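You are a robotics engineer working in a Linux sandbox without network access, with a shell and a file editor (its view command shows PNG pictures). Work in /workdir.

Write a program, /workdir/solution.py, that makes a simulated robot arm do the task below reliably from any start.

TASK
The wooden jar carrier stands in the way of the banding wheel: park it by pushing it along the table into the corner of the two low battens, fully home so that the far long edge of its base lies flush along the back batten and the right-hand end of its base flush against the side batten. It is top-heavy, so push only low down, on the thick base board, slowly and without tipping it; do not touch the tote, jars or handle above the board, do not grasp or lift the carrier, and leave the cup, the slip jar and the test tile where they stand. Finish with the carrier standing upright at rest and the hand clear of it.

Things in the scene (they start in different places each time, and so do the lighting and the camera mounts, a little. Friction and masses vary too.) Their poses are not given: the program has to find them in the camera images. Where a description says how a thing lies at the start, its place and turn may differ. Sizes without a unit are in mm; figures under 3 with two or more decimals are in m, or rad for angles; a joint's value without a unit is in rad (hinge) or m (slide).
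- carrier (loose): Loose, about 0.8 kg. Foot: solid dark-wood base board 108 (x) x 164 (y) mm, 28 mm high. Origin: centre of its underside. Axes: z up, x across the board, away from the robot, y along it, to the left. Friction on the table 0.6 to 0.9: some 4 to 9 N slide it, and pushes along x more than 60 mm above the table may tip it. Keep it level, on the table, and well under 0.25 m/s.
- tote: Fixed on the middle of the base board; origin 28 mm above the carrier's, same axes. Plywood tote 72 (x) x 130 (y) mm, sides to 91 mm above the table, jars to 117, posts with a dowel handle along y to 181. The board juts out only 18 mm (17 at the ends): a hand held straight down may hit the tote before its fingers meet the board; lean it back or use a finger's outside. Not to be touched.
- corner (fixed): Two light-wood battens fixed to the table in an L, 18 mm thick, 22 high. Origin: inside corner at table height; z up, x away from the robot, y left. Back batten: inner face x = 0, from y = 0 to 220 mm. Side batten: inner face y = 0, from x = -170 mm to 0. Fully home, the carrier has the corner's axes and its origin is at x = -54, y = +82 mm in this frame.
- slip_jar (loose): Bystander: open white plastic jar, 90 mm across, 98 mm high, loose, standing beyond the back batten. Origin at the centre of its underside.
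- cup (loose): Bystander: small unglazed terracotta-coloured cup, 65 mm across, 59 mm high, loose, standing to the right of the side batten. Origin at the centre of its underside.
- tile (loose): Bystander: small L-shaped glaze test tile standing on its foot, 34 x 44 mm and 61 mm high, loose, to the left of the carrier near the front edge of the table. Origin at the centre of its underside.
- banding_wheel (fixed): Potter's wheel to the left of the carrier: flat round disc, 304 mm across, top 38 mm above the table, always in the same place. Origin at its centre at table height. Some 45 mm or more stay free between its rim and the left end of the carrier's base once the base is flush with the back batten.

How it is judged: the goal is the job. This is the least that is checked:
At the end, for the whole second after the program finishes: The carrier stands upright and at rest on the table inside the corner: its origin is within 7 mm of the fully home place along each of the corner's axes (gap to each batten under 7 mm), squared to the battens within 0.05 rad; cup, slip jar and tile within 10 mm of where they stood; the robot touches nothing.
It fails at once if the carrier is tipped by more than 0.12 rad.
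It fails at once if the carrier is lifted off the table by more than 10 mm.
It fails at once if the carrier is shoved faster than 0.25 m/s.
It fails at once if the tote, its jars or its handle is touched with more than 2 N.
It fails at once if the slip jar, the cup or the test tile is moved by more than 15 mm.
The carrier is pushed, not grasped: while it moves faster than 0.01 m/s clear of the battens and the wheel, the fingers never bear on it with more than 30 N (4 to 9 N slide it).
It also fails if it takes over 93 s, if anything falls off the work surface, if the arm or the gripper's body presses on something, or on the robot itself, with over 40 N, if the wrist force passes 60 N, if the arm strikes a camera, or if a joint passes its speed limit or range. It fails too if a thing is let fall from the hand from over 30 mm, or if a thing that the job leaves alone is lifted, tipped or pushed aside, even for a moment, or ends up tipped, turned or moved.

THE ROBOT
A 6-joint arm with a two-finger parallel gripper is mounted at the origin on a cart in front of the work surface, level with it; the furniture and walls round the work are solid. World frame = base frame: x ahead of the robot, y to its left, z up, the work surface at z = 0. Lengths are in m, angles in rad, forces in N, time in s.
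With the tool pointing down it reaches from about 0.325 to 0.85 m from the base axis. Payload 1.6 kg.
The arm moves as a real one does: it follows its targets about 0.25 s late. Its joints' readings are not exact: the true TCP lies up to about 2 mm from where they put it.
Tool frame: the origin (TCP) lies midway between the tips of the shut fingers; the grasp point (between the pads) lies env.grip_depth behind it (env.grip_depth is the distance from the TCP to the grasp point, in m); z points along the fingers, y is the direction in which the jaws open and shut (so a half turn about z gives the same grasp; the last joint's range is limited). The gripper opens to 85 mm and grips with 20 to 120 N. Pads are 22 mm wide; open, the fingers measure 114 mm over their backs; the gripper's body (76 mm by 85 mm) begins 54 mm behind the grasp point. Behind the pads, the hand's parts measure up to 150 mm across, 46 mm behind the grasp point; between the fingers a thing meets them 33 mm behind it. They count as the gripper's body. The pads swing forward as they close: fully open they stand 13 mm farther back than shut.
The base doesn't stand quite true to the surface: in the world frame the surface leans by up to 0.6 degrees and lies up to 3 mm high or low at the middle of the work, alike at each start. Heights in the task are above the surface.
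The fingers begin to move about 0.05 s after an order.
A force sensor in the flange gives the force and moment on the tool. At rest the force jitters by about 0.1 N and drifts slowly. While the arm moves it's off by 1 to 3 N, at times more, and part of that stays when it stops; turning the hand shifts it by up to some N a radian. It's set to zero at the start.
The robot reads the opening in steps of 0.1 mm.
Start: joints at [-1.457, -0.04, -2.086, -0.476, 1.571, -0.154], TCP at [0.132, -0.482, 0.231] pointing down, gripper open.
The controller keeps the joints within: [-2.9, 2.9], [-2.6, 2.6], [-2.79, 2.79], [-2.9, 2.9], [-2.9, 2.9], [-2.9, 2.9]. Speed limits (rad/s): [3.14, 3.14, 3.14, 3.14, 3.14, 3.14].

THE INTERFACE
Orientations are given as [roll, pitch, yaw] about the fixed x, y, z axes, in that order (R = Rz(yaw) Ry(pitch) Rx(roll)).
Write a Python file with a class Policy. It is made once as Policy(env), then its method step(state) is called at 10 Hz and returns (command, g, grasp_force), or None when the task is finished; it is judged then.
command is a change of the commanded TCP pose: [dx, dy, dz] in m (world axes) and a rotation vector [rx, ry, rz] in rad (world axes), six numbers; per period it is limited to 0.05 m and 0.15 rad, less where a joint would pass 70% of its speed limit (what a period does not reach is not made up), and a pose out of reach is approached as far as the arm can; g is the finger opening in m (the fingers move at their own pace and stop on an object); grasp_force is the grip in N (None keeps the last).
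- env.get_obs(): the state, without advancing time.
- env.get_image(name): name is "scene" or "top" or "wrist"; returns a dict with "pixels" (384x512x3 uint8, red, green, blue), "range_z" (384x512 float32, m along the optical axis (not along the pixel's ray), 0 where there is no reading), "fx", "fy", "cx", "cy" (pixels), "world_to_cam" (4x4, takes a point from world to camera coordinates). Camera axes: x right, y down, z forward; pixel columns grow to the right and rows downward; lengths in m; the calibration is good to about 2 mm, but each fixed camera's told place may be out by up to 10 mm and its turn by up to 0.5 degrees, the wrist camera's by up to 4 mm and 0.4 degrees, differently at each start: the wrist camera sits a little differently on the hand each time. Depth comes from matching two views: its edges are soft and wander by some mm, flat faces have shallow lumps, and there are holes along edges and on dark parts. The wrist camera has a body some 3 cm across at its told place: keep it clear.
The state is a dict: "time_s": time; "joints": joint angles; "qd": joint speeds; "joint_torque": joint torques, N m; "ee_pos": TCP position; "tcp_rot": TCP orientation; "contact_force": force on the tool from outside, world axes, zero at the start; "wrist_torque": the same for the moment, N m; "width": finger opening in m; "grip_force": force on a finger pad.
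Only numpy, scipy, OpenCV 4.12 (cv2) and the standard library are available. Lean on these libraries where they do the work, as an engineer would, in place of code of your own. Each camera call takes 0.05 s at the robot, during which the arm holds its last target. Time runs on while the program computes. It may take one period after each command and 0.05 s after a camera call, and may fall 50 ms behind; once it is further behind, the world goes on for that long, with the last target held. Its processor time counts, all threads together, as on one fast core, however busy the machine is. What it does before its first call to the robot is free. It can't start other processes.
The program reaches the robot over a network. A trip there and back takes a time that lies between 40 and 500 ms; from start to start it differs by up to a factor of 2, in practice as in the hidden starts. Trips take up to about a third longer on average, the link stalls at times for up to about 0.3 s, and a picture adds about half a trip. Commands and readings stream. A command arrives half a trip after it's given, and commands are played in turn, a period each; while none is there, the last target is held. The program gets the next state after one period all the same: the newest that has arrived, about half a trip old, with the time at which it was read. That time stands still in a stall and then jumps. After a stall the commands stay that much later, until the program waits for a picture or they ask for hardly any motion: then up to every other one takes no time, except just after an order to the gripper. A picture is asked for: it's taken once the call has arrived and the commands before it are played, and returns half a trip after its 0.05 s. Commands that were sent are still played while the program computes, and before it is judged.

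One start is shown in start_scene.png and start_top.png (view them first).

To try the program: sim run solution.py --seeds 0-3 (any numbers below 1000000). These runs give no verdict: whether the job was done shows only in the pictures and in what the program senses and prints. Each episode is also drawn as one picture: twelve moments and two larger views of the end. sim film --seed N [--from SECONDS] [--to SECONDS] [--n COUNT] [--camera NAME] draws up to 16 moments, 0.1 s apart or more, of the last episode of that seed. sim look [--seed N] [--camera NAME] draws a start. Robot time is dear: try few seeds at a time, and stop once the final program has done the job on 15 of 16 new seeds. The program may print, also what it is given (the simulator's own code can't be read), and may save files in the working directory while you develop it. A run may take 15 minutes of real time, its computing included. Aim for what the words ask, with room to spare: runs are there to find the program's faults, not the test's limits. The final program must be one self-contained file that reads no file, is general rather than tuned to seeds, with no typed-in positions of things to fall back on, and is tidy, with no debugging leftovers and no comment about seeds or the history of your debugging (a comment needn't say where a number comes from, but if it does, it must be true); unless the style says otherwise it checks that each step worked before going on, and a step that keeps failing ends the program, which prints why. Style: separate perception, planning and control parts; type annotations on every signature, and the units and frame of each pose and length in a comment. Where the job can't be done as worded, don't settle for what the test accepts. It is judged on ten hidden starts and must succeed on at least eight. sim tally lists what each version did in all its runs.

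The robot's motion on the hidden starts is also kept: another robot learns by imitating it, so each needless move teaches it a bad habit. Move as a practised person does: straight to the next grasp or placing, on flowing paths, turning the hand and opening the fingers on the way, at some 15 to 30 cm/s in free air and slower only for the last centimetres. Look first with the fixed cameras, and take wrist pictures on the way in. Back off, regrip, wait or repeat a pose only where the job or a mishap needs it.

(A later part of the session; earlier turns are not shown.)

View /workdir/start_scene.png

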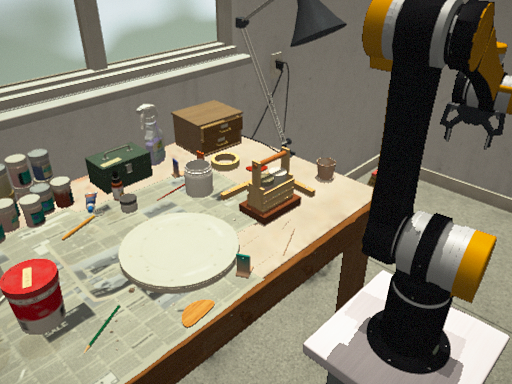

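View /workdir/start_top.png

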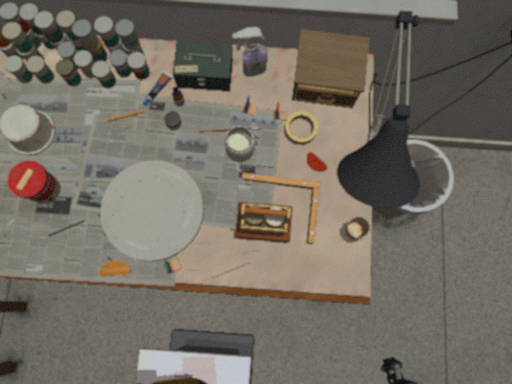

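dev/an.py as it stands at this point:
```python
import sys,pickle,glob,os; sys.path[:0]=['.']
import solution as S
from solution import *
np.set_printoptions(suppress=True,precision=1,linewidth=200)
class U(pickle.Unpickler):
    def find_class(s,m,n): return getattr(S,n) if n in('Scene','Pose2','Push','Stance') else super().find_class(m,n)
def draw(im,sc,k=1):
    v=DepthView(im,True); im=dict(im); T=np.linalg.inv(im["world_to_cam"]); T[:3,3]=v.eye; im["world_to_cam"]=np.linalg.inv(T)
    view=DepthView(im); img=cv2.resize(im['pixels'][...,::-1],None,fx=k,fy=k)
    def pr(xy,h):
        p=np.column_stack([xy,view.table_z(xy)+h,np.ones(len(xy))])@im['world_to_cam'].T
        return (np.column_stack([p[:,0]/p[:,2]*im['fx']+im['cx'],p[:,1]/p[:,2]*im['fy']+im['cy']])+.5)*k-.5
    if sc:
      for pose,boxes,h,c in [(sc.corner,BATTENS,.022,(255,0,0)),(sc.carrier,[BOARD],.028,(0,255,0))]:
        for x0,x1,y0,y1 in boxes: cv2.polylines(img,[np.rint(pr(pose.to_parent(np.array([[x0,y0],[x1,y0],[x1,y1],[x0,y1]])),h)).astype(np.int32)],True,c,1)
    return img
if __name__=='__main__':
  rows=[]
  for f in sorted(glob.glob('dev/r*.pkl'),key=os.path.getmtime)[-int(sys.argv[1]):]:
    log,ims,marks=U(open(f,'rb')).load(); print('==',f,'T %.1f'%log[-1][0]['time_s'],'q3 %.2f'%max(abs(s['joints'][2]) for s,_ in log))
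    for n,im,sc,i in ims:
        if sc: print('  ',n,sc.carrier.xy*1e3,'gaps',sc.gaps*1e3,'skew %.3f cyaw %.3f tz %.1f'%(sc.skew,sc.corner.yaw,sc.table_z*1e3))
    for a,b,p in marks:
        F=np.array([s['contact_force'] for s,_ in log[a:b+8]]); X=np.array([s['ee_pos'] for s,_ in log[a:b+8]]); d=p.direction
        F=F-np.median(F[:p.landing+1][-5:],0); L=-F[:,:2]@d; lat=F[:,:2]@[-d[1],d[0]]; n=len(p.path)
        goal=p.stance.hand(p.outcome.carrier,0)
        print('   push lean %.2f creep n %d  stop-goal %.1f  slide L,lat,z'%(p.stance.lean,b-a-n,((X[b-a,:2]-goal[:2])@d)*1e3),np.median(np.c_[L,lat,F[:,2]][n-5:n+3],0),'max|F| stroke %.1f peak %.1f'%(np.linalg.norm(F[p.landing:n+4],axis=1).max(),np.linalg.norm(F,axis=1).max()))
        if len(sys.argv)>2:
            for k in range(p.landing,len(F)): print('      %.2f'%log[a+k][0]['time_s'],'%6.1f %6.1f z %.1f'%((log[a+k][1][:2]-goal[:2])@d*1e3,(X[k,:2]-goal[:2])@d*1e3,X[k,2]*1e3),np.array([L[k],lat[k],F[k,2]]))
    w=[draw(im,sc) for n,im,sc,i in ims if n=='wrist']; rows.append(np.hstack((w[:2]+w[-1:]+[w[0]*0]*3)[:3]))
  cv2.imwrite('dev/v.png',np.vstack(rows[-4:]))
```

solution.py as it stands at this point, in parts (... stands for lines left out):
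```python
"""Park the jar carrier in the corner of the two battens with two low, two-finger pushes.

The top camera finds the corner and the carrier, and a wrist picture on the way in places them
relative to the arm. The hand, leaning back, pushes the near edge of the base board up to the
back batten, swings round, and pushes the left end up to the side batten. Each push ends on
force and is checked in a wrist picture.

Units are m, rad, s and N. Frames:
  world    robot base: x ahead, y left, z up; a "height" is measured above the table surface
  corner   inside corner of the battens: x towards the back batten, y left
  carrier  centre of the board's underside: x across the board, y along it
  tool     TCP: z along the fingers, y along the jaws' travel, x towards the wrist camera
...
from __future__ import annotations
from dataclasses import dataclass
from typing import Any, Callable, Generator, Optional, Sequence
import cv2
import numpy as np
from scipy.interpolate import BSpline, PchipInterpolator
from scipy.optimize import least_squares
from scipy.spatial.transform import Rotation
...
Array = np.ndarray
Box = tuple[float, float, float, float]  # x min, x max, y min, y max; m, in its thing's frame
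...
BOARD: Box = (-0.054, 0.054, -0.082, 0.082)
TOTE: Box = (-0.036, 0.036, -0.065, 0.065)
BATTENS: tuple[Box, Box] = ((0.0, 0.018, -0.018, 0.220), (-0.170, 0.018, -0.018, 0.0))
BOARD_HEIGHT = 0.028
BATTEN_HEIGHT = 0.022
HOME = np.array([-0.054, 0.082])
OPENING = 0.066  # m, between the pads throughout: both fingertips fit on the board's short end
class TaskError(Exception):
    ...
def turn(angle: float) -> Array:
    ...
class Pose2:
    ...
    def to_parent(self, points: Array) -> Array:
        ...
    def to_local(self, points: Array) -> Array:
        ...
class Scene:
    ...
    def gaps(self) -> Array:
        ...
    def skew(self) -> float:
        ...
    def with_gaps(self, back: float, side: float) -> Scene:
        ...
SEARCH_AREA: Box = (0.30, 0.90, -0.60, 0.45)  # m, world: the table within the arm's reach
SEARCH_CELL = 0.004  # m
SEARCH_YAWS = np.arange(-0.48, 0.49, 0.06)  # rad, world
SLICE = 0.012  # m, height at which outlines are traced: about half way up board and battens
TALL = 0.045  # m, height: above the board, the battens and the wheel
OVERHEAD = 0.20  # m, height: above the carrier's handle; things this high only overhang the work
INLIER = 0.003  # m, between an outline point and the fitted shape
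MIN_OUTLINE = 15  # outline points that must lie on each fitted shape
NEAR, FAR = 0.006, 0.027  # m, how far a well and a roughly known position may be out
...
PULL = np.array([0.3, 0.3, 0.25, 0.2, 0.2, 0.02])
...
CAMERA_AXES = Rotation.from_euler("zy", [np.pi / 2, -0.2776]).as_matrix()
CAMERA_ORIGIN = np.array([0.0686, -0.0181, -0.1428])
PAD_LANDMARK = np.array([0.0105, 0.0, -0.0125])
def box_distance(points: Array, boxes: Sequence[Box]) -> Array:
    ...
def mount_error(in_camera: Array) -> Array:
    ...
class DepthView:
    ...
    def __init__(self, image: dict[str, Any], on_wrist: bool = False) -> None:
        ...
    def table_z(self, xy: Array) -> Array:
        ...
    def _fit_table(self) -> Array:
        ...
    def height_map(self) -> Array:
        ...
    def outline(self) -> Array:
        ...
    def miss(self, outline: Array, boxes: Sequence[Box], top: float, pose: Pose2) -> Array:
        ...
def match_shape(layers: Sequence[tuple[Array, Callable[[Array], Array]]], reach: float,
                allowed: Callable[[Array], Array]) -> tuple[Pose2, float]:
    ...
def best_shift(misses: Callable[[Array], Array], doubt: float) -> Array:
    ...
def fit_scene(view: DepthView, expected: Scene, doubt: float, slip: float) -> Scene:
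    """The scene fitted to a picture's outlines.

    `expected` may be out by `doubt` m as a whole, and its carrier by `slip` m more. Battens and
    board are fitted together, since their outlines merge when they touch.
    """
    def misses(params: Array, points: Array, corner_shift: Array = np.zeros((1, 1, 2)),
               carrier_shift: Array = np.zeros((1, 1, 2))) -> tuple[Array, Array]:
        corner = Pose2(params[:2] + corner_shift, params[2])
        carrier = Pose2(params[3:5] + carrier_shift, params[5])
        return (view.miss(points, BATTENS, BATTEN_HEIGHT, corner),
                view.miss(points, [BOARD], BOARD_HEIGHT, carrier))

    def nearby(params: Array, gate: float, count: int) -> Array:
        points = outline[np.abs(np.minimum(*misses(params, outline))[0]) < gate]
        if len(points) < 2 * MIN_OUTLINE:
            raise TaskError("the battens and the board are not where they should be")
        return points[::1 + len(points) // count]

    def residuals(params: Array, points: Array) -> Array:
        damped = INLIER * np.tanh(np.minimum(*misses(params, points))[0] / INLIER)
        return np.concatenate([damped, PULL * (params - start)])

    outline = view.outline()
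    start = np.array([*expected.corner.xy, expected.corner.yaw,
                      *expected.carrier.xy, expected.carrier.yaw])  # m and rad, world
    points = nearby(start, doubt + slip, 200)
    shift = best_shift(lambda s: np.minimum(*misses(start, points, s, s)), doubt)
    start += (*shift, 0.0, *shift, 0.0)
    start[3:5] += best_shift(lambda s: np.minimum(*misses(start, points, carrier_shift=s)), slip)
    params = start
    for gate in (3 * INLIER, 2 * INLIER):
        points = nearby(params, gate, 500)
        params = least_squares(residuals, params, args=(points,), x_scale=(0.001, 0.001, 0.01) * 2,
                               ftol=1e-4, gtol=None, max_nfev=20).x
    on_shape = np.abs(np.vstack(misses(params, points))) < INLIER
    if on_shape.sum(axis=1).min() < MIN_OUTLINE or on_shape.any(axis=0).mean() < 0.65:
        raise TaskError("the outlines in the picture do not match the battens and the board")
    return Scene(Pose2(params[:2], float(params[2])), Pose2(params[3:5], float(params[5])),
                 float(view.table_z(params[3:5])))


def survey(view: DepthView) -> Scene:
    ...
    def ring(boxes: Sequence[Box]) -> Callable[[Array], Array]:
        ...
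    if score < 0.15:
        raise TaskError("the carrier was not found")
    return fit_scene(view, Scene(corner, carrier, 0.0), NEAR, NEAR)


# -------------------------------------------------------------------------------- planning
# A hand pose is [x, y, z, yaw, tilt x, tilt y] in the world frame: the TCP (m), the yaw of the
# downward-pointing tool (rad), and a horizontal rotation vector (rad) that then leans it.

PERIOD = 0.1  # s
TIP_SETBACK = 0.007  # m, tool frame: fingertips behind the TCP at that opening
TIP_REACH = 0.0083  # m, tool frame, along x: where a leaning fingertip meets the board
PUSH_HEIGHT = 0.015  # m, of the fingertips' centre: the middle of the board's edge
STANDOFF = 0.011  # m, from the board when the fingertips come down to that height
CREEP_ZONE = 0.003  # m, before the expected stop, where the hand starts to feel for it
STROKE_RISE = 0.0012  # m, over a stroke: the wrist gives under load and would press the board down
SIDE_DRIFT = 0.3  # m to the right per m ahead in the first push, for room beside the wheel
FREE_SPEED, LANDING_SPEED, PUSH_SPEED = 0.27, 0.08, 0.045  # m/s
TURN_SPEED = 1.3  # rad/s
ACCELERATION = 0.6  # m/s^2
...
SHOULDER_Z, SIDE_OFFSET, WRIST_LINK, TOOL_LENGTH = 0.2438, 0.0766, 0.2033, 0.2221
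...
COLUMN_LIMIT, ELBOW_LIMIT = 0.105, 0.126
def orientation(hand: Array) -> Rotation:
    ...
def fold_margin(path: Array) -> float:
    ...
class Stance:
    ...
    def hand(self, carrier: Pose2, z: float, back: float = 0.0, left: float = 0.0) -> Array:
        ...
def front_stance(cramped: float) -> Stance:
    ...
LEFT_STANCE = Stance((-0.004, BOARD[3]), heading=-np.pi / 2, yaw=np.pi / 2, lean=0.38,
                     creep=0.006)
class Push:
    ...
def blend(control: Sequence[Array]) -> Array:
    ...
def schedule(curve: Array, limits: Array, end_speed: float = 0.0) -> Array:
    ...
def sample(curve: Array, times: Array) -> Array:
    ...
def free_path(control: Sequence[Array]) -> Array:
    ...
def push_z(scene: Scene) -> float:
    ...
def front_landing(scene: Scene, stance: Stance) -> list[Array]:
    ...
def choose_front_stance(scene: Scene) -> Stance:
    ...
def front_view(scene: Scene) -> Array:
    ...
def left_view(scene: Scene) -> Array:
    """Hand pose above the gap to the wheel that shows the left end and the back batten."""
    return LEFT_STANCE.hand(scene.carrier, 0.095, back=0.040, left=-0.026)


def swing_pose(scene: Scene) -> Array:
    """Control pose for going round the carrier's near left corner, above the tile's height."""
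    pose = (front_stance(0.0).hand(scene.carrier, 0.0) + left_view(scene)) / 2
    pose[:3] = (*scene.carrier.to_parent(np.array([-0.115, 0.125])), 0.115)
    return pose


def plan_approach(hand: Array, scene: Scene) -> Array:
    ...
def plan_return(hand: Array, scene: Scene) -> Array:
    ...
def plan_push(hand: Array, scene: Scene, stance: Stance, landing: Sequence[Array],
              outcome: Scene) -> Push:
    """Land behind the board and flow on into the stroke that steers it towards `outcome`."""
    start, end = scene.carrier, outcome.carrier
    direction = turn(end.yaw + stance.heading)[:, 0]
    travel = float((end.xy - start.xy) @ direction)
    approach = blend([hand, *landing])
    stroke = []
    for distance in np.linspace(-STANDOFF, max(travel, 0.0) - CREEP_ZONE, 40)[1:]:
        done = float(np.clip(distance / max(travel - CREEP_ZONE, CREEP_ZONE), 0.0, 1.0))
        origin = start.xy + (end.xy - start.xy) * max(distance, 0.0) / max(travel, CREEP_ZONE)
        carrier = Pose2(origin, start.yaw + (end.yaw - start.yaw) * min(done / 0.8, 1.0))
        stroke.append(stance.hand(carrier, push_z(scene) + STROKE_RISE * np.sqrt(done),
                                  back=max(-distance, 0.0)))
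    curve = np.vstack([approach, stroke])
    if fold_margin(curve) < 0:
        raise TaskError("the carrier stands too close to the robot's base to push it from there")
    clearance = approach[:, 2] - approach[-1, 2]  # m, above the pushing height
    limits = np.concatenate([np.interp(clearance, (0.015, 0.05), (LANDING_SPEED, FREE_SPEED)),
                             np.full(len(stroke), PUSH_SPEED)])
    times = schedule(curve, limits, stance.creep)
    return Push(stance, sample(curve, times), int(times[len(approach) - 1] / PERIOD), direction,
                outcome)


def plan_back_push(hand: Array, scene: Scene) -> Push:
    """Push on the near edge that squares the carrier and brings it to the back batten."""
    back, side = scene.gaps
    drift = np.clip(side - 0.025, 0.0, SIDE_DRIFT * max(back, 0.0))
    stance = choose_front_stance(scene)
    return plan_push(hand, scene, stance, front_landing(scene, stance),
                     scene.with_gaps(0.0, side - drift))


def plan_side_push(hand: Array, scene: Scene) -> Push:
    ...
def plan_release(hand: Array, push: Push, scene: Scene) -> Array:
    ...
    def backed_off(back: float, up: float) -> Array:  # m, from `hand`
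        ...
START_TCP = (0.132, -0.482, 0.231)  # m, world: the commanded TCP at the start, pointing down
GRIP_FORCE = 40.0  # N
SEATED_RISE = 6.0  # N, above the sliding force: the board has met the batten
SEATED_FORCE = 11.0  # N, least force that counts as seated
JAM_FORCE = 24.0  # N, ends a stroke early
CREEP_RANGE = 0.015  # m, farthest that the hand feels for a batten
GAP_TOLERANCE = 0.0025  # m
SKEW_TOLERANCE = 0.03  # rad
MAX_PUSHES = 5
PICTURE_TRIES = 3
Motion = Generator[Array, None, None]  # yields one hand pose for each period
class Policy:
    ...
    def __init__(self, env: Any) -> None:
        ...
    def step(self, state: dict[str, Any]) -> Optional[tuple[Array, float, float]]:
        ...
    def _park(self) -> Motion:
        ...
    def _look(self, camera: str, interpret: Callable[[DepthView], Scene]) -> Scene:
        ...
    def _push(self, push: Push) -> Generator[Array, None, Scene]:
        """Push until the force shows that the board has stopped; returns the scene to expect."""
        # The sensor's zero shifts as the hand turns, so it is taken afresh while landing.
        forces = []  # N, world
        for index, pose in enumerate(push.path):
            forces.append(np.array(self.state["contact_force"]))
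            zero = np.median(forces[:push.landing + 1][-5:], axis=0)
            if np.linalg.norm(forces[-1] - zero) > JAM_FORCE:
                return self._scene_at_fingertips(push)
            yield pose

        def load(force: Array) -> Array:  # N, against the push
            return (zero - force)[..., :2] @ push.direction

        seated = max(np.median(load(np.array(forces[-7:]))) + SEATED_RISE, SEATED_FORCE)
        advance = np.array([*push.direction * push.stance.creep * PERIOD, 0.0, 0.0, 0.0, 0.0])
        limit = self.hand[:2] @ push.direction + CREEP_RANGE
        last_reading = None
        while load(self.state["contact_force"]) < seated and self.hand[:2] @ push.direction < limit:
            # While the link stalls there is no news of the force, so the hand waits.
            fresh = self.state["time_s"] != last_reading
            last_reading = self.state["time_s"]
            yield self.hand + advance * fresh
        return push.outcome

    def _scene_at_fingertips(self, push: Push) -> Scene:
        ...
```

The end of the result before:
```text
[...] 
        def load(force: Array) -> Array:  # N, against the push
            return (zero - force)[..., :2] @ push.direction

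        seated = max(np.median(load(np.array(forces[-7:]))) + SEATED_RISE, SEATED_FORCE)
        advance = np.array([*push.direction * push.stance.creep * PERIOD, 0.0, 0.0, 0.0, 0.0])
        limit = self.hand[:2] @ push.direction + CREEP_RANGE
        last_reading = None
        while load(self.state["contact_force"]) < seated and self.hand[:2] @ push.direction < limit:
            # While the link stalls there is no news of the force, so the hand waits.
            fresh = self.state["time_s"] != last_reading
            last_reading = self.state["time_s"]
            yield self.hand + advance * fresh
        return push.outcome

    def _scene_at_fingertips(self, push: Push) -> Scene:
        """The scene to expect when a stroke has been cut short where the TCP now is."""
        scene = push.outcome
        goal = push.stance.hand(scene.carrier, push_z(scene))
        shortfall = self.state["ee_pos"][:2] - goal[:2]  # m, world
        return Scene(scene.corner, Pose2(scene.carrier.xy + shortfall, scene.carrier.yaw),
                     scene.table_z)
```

```bash
cd /workdir; python3 - <<'E'
s=open('solution.py').read()
def R(a,b):
    global s
    assert s.count(a)==1,(a,s.count(a)); s=s.replace(a,b)
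R('''        for index, pose in enumerate(push.path):''','''        for pose in push.path:''')
R('''relative to the arm. The hand, leaning back, pushes the near edge of the base board up to the
back batten, swings round, and pushes the left end up to the side batten. Each push ends on
force and is checked in a wrist picture.''','''relative to the arm; the fingertips in each wrist picture correct that camera's mount. The hand,
leaning back, pushes the near edge of the base board up to the back batten, swings round, and
pushes the left end up to the side batten. Each push ends on force and is checked in a wrist
picture.''')
R('''    """Land behind the board and flow on into the stroke that steers it towards `outcome`."""''','''    """Land behind the board and flow on into the stroke that steers it towards `outcome`.

    `hand` is where the path starts, `landing` its control poses down to the standoff.
    """''')
R('''    travel = float((end.xy - start.xy) @ direction)''','''    travel = float((end.xy - start.xy) @ direction)  # m''')
R('''        carrier = Pose2(origin, start.yaw''','''        # The carrier is square a little before it arrives.
        carrier = Pose2(origin, start.yaw''')
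R('''    drift = np.clip(side - 0.025, 0.0, SIDE_DRIFT * max(back, 0.0))''','''    # The drift (m) keeps the board well off the side batten, whose free end it has to pass.
    drift = np.clip(side - 0.025, 0.0, SIDE_DRIFT * max(back, 0.0))''')
R('''        limit = self.hand[:2] @ push.direction + CREEP_RANGE''','''        limit = self.hand[:2] @ push.direction + CREEP_RANGE  # m, world, along the push''')
R('''(rad), and a horizontal rotation vector (rad) that then leans it.
''','''(rad), and a horizontal rotation vector (rad) that then leans it.
# Offsets given to Stance.hand are in m, from the contact and along the push's own axes.
''')
R('''    pose[:3] = (*scene.carrier.to_parent(np.array([-0.115, 0.125])), 0.115)''','''    outside = np.array([BOARD[0] - 0.061, BOARD[3] + 0.043])  # m, carrier frame
    pose[:3] = (*scene.carrier.to_parent(outside), 0.115)''')
open('solution.py','w').write(s)
E
cat > dev/mar.py <<'E'
src=open('solution.py').read().replace("    if on_shape.sum(","    print(on_shape.sum(axis=1),round(on_shape.any(axis=0).mean(),2),end=' | ')\n    if on_shape.sum(")
exec(open('dev/an.py').read().split("if __name__")[0]); import types; m=types.ModuleType('m'); sys.modules['m']=m; exec(src,m.__dict__)
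for f in sorted(glob.glob('dev/r*.pkl'),key=os.path.getmtime):
    log,ims,marks=U(open(f,'rb')).load()
    for n,im,sc,i in ims: m.fit_scene(m.DepthView(im,n=='wrist'),sc,.003,.027)
    print()
E
python3 dev/mar.py; python3 -m pyflakes solution.py 2>&1 | head; awk 'length>100' solution.py; sim run solution.py --seeds 100-107
```

```text
[269 142] 0.87 | [210 173] 1.0 | [ 55 216] 1.0 | [185 143] 1.0 | 
[145  86] 0.89 | [184 204] 1.0 | [ 68 218] 1.0 | [192 157] 1.0 | 
[286 161] 0.92 | [304 185] 1.0 | [ 29 225] 1.0 | [185 150] 1.0 | 
[264 128] 0.88 | [241 193] 1.0 | [ 99 181] 0.99 | [144 185] 1.0 | 
[127  90] 0.82 | [146 211] 1.0 | [119 154] 1.0 | [145 193] 1.0 | 
[145  73] 0.87 | [236 203] 1.0 | [ 65 227] 1.0 | [185 160] 1.0 | 
[256 127] 0.83 | [271 213] 1.0 | [ 44 215] 0.98 | [183 145] 0.99 | 
[266 161] 0.9 | [168 203] 1.0 | [149 166] 0.97 | [315 124] 1.0 | [136 132] 0.99 | [124 165] 1.0 | [170 116] 1.0 | 
seed 100: ran (14.97 s, 0.17 s of it while the program computed)
  peaks (forces smoothed over 0.04 s; joint_speed as a share of its limit): {'wrist_N': 24.48, 'joint_speed': 0.35}
  printed:
    Parked: -0.4 mm from the back batten, -0.6 mm from the side batten, 0.003 rad off square.
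seed 101: ran (16.17 s, 0.17 s of it while the program computed)
  peaks (forces smoothed over 0.04 s; joint_speed as a share of its limit): {'wrist_N': 24.52, 'joint_speed': 0.35}
  printed:
    Parked: -2.0 mm from the back batten, -0.5 mm from the side batten, 0.002 rad off square.
seed 102: ran (14.77 s, 0.18 s of it while the program computed)
  peaks (forces smoothed over 0.04 s; joint_speed as a share of its limit): {'wrist_N': 21.93, 'joint_speed': 0.35}
  printed:
    Parked: -0.2 mm from the back batten, -0.3 mm from the side batten, 0.005 rad off square.
seed 103: ran (14.97 s, 0.17 s of it while the program computed)
  peaks (forces smoothed over 0.04 s; joint_speed as a share of its limit): {'wrist_N': 23.31, 'joint_speed': 0.29}
  printed:
    Parked: -1.5 mm from the back batten, -0.4 mm from the side batten, 0.003 rad off square.
seed 104: ran (15.81 s, 0.16 s of it while the program computed)
  peaks (forces smoothed over 0.04 s; joint_speed as a share of its limit): {'wrist_N': 22.61, 'joint_speed': 0.38}
  printed:
    Parked: -1.4 mm from the back batten, -0.3 mm from the side batten, -0.004 rad off square.
seed 105: ran (16.22 s, 0.15 s of it while the program computed)
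  peaks (forces smoothed over 0.04 s; joint_speed as a share of its limit): {'wrist_N': 30.11, 'joint_speed': 0.33}
  printed:
    Parked: -0.2 mm from the back batten, -0.3 mm from the side batten, 0.003 rad off square.
seed 106: ran (15.77 s, 0.15 s of it while the program computed)
  peaks (forces smoothed over 0.04 s; joint_speed as a share of its limit): {'wrist_N': 30.19, 'joint_speed': 0.33}
  printed:
    Parked: -0.5 mm from the back batten, 0.1 mm from the side batten, 0.000 rad off square.
seed 107: ran (16.22 s, 0.17 s of it while the program computed)
  peaks (forces smoothed over 0.04 s; joint_speed as a share of its limit): {'wrist_N': 29.11, 'joint_speed': 0.31}
  printed:
    Parked: -1.3 mm from the back batten, -0.0 mm from the side batten, 0.007 rad off square.
seed 100 drawn, picture: /workdir/pics/film_29_100.png
seed 101 drawn, picture: /workdir/pics/film_29_101.png
seed 102 drawn, picture: /workdir/pics/film_29_102.png
seed 103 drawn, picture: /workdir/pics/film_29_103.png
seed 104 drawn, picture: /workdir/pics/film_29_104.png
seed 105 drawn, picture: /workdir/pics/film_29_105.png
seed 106 drawn, picture: /workdir/pics/film_29_106.png
seed 107 drawn, picture: /workdir/pics/film_29_107.png
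8 run
```

```bash
cd /workdir; sed -i 's/scene.carrier, 0.095, back=0.040, left=-0.026/scene.carrier, 0.110, back=0.032, left=-0.018/' solution.py
OMP_NUM_THREADS=1 python3 dev/clear.py | grep -E '^(swing|land2|rel|ret)' | cut -c1-22 | paste -sd' '
cat solution.py dev/wrap.py > dev/x.py; sim run dev/x.py --seeds 0; python3 dev/an.py 1; python3 dev/mar.py | tail -1
```

```text
swing fold     0.020 ( swing q4       0.643 ( swing q3       0.074 ( swing -qd      -1.214  swing tote     0.009 ( swing cam      0.019 ( land2 tote     0.018 ( land2 board    0.001 ( land2 batten   0.013 ( land2 wheel    0.009 ( rel tote       0.017 ( rel batten     0.013 ( ret fold       0.023 ( ret tote       0.008 (
seed 0: ran (16.02 s, 0.16 s of it while the program computed)
  peaks (forces smoothed over 0.04 s; joint_speed as a share of its limit): {'wrist_N': 21.22, 'joint_speed': 0.36}
  printed:
    Parked: -1.1 mm from the back batten, -0.1 mm from the side batten, -0.004 rad off square.
    log 1251_5838
seed 0 drawn, picture: /workdir/pics/film_30_0.png
1 run
== dev/r1251_5838.pkl T 14.3 q3 2.65
   top [ 498.1 -115.5] gaps [55.6 70. ] skew 0.057 cyaw -0.025 tz 3.7
   wrist [ 492.4 -113. ] gaps [56.1 72.1] skew 0.057 cyaw -0.013 tz -0.0
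   wrist [ 550.2 -128.9] gaps [-2. 58.] skew -0.007 cyaw -0.014 tz 0.4
   wrist [ 548.3 -187.9] gaps [-1.1 -0.1] skew -0.004 cyaw -0.017 tz -0.7
   push lean 0.44 creep n 20  stop-goal 1.2  slide L,lat,z [ 2.9  1.2 -1.4] max|F| stroke 5.4 peak 20.4
   push lean 0.38 creep n 12  stop-goal -0.3  slide L,lat,z [ 3.5  0.2 -1.6] max|F| stroke 7.2 peak 21.3
[286 161] 0.92 | [160 186] 1.0 | [115 153] 0.99 | [197 154] 1.0 |
```

```bash
cd /workdir; sed -i 's/BOARD\[0\] - 0.061, BOARD\[3\] + 0.043/BOARD[0] - 0.070, BOARD[3] + 0.058/; s/0.110, back=0.032, left=-0.018/0.110, back=0.035, left=-0.018/' solution.py
OMP_NUM_THREADS=1 python3 dev/clear.py | grep -E '^(swing|land2|rel|ret)' | cut -c1-22 | paste -sd' '
```

```text
swing fold     0.012 ( swing q4       0.642 ( swing q3       0.050 ( swing -qd      -1.193  swing tote     0.013 ( swing cam      0.018 ( land2 tote     0.018 ( land2 board    0.001 ( land2 batten   0.013 ( land2 wheel    0.009 ( rel tote       0.017 ( rel batten     0.013 ( ret fold       0.017 ( ret tote       0.016 (
```

```bash
cd /workdir; (sim run solution.py --seeds 200-207; sim run solution.py --seeds 208-215) > dev/final.txt; grep -v -e drawn -e printed dev/final.txt | paste - - - | sed 's/peaks (forces[^{]*//; s/, 0.1. s of it while the program computed//' | cut -c1-210; grep -c Parked dev/final.txt
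python3 - <<'E'
import cv2,glob,numpy as np
t=[];u=[]
for s in range(200,216):
    im=cv2.imread(glob.glob(f'/workdir/pics/film_*_{s}.png')[0])
    t.append(cv2.resize(im[825:1005,780:1060],None,fx=1.7,fy=1.7,interpolation=2))
    u.append(cv2.resize(np.hstack([im[60:180,90:220],im[510:630,990:1120]]),None,fx=1.8,fy=1.8,interpolation=2))
cv2.imwrite('/workdir/dev/v.png',np.vstack([np.hstack(t[i:i+4]) for i in range(0,16,4)]))
cv2.imwrite('/workdir/dev/w.png',np.vstack([np.hstack(u[i:i+4]) for i in range(0,16,4)]))
E
```

View /workdir/dev/v.png

View /workdir/dev/w.png

```text
seed 200: ran (15.65 s)	  {'wrist_N': 20.96, 'joint_speed': 0.42}	    Parked: -2.2 mm from the back batten, -0.5 mm from the side batten, 0.003 rad off square.
seed 201: ran (15.6 s)	  {'wrist_N': 23.16, 'joint_speed': 0.36}	    Parked: -0.7 mm from the back batten, 0.0 mm from the side batten, -0.009 rad off square.
seed 202: ran (16.21 s)	  {'wrist_N': 22.56, 'joint_speed': 0.39}	    Parked: -1.5 mm from the back batten, -0.4 mm from the side batten, 0.008 rad off square.
seed 203: ran (16.67 s)	  {'wrist_N': 30.36, 'joint_speed': 0.38}	    Parked: 0.3 mm from the back batten, -0.4 mm from the side batten, 0.003 rad off square.
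seed 204: ran (17.14 s)	  {'wrist_N': 27.5, 'joint_speed': 0.41}	    Parked: -0.9 mm from the back batten, -0.5 mm from the side batten, 0.006 rad off square.
seed 205: ran (15.69 s)	  {'wrist_N': 23.19, 'joint_speed': 0.34}	    Parked: -2.1 mm from the back batten, 0.1 mm from the side batten, 0.001 rad off square.
seed 206: ran (15.92 s)	  {'wrist_N': 27.94, 'joint_speed': 0.29}	    Parked: -2.0 mm from the back batten, -0.3 mm from the side batten, 0.001 rad off square.
seed 207: ran (15.55 s)	  {'wrist_N': 23.26, 'joint_speed': 0.37}	    Parked: -1.0 mm from the back batten, -0.5 mm from the side batten, 0.006 rad off square.
8 run	seed 208: ran (15.83 s)	  {'wrist_N': 32.5, 'joint_speed': 0.32}
    Parked: -0.1 mm from the back batten, 0.3 mm from the side batten, -0.012 rad off square.	seed 209: ran (17.28 s)	  {'wrist_N': 29.6, 'joint_speed': 0.35}
    Parked: -1.7 mm from the back batten, -0.3 mm from the side batten, -0.001 rad off square.	seed 210: ran (16.67 s)	  {'wrist_N': 25.82, 'joint_speed': 0.39}
    Parked: -2.0 mm from the back batten, -0.8 mm from the side batten, 0.005 rad off square.	seed 211: ran (15.81 s)	  {'wrist_N': 24.16, 'joint_speed': 0.36}
    Parked: 0.2 mm from the back batten, -0.2 mm from the side batten, 0.001 rad off square.	seed 212: ran (15.87 s)	  {'wrist_N': 25.4, 'joint_speed': 0.32}
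    Parked: -1.4 mm from the back batten, -0.4 mm from the side batten, 0.004 rad off square.	seed 213: ran (16.42 s)	  {'wrist_N': 26.46, 'joint_speed': 0.48}
    Parked: -1.0 mm from the back batten, 0.0 mm from the side batten, 0.004 rad off square.	seed 214: ran (16.19 s)	  {'wrist_N': 26.91, 'joint_speed': 0.37}
    Parked: -2.0 mm from the back batten, -0.7 mm from the side batten, 0.010 rad off square.	seed 215: ran (15.82 s)	  {'wrist_N': 23.41, 'joint_speed': 0.28}
    Parked: -0.9 mm from the back batten, 0.3 mm from the side batten, -0.012 rad off square.	8 run	
16
```

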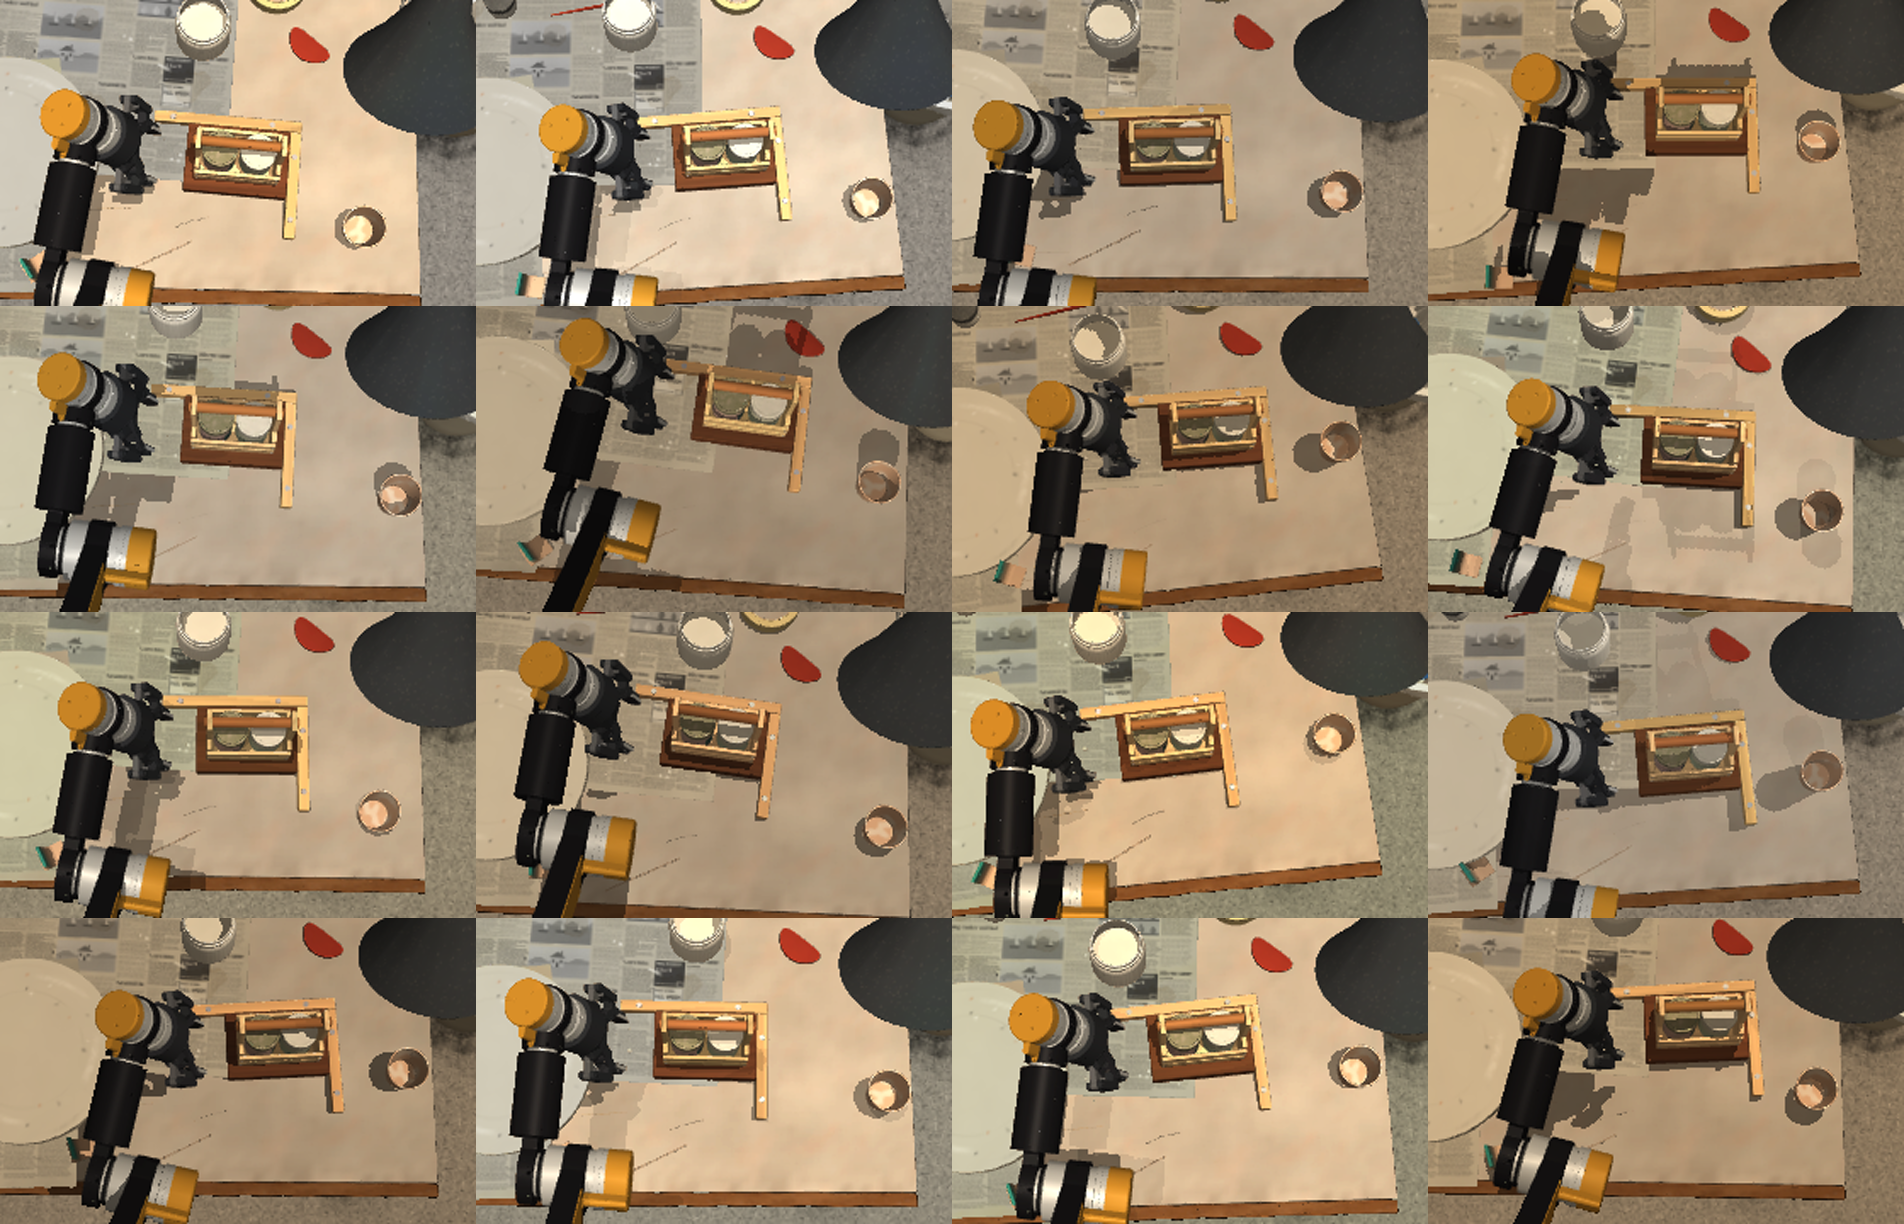

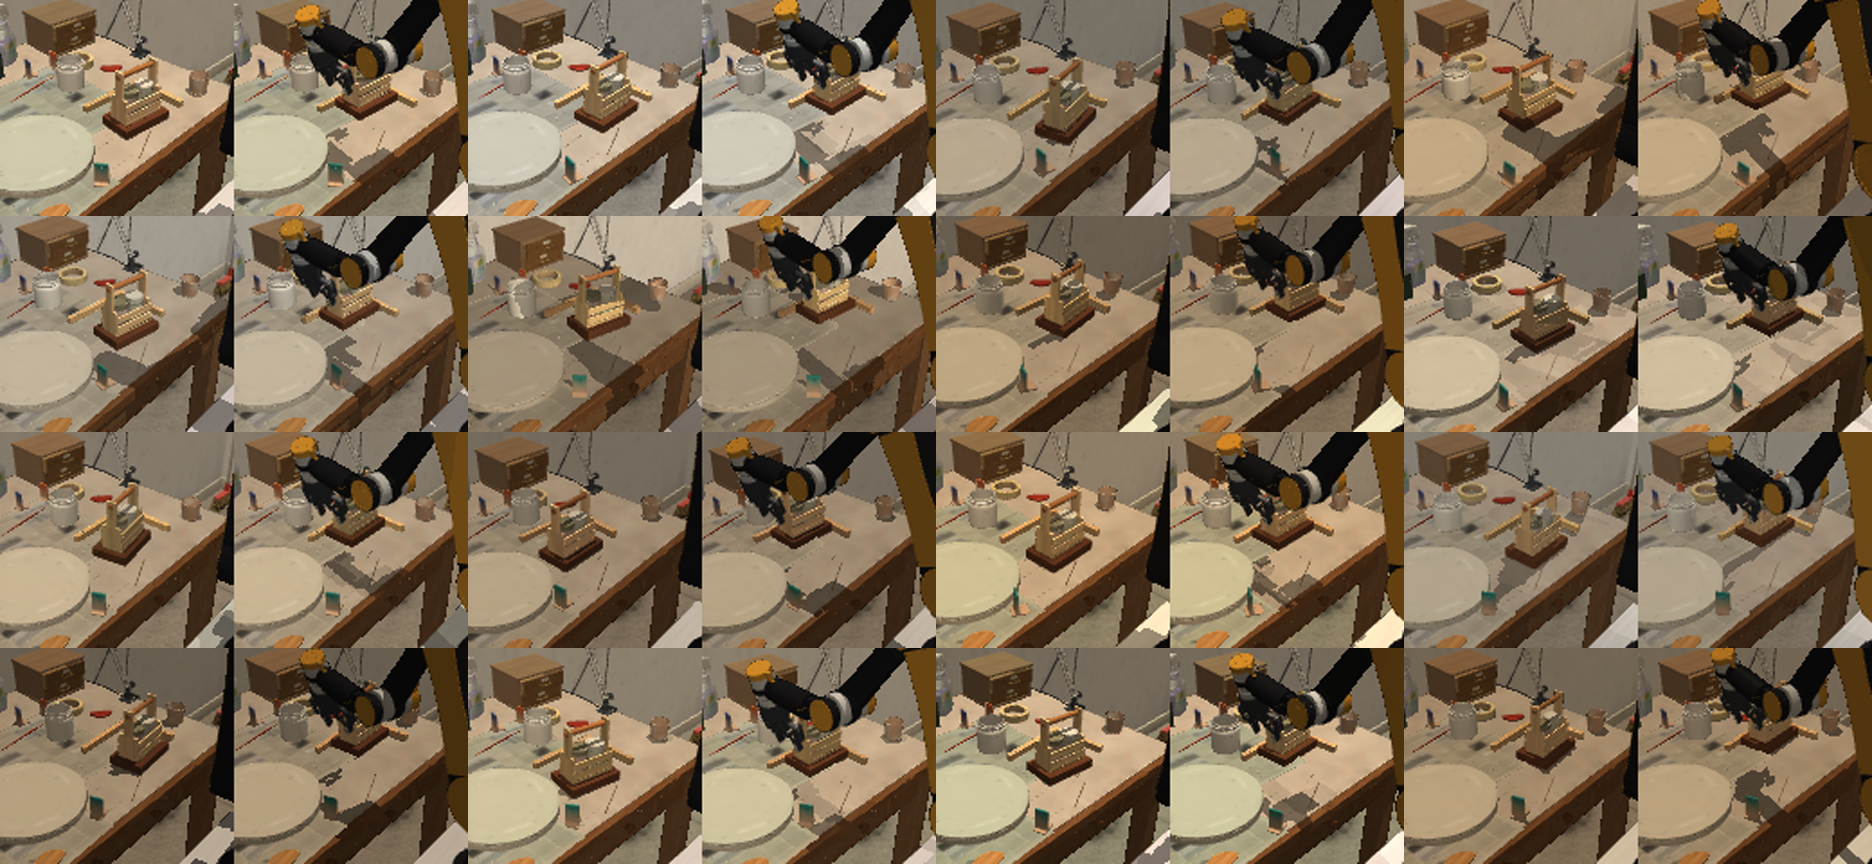

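```bash
cd /workdir; cat > dev/jar.py <<'E'
import sys,pickle; sys.path[:0]=['.']
from solution import *
for i in range(12):
    v=DepthView(pickle.load(open(f'dev/g{i}.pkl','rb'))['top']); sc=survey(v)
    p=v.points[v.valid&(v.height>.06)&(v.height<.11)][:,:2]; l=sc.corner.to_local(p); m=(l[:,0]>.0)&(l[:,0]<.2)&(l[:,1]>.08)&(l[:,1]<.3)
    k=np.argsort(l[m,0])[3]; print('corner x %.3f yaw %.2f | jar near edge: corner frame'%(sc.corner.xy[0],sc.corner.yaw),l[m][k].round(3),'world',p[m][k].round(3))
E
python3 dev/jar.py; sim tally | tail -25
```

```text
corner x 0.636 yaw 0.02 | jar near edge: corner frame [0.079 0.17 ] world [ 0.711 -0.134]
corner x 0.604 yaw -0.03 | jar near edge: corner frame [0.106 0.178] world [ 0.714 -0.095]
corner x 0.652 yaw 0.09 | jar near edge: corner frame [0.062 0.162] world [ 0.699 -0.132]
corner x 0.607 yaw 0.10 | jar near edge: corner frame [0.097 0.158] world [ 0.688 -0.155]
corner x 0.603 yaw -0.01 | jar near edge: corner frame [0.105 0.214] world [ 0.712 -0.074]
corner x 0.624 yaw -0.02 | jar near edge: corner frame [0.07  0.229] world [ 0.699 -0.127]
corner x 0.625 yaw -0.03 | jar near edge: corner frame [0.073 0.282] world [ 0.707 -0.045]
corner x 0.606 yaw -0.00 | jar near edge: corner frame [0.085 0.222] world [ 0.691 -0.089]
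corner x 0.660 yaw -0.07 | jar near edge: corner frame [0.053 0.256] world [ 0.731 -0.075]
corner x 0.571 yaw -0.11 | jar near edge: corner frame [0.137 0.204] world [ 0.73 -0.1 ]
corner x 0.676 yaw 0.03 | jar near edge: corner frame [0.045 0.265] world [ 0.712 -0.015]
corner x 0.615 yaw 0.05 | jar near edge: corner frame [0.095 0.114] world [ 0.704 -0.167]
version 1, dev/grab.py: 4 runs, on seeds 0-3; peak wrist force 0 N, highest fall 0 mm, largest shift of a thing to be left alone 0 mm
version 2, dev/grab.py: 8 runs, on seeds 4-11; peak wrist force 0 N, highest fall 0 mm, largest shift of a thing to be left alone 0 mm
version 3, dev/x.py: 1 runs, on seeds 0; peak wrist force 46 N, highest fall 0 mm, largest shift of a thing to be left alone 0 mm
version 4, dev/x.py: 3 runs, on seeds 0-2; peak wrist force 43 N, highest fall 0 mm, largest shift of a thing to be left alone 0 mm
version 5, dev/x.py: 4 runs, on seeds 8-11; peak wrist force 32 N, highest fall 0 mm, largest shift of a thing to be left alone 0 mm
version 6, dev/y.py: 1 runs, on seeds 5; peak wrist force 21 N, highest fall 0 mm, largest shift of a thing to be left alone 0 mm
version 7, solution.py: 8 runs, on seeds 100-107; peak wrist force 30 N, highest fall 0 mm, largest shift of a thing to be left alone 0 mm
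version 8, dev/x.py: 1 runs, on seeds 0; peak wrist force 21 N, highest fall 0 mm, largest shift of a thing to be left alone 0 mm
version 9, solution.py as it stands: 16 runs, on seeds 200-215; peak wrist force 32 N, highest fall 0 mm, largest shift of a thing to be left alone 0 mm
```

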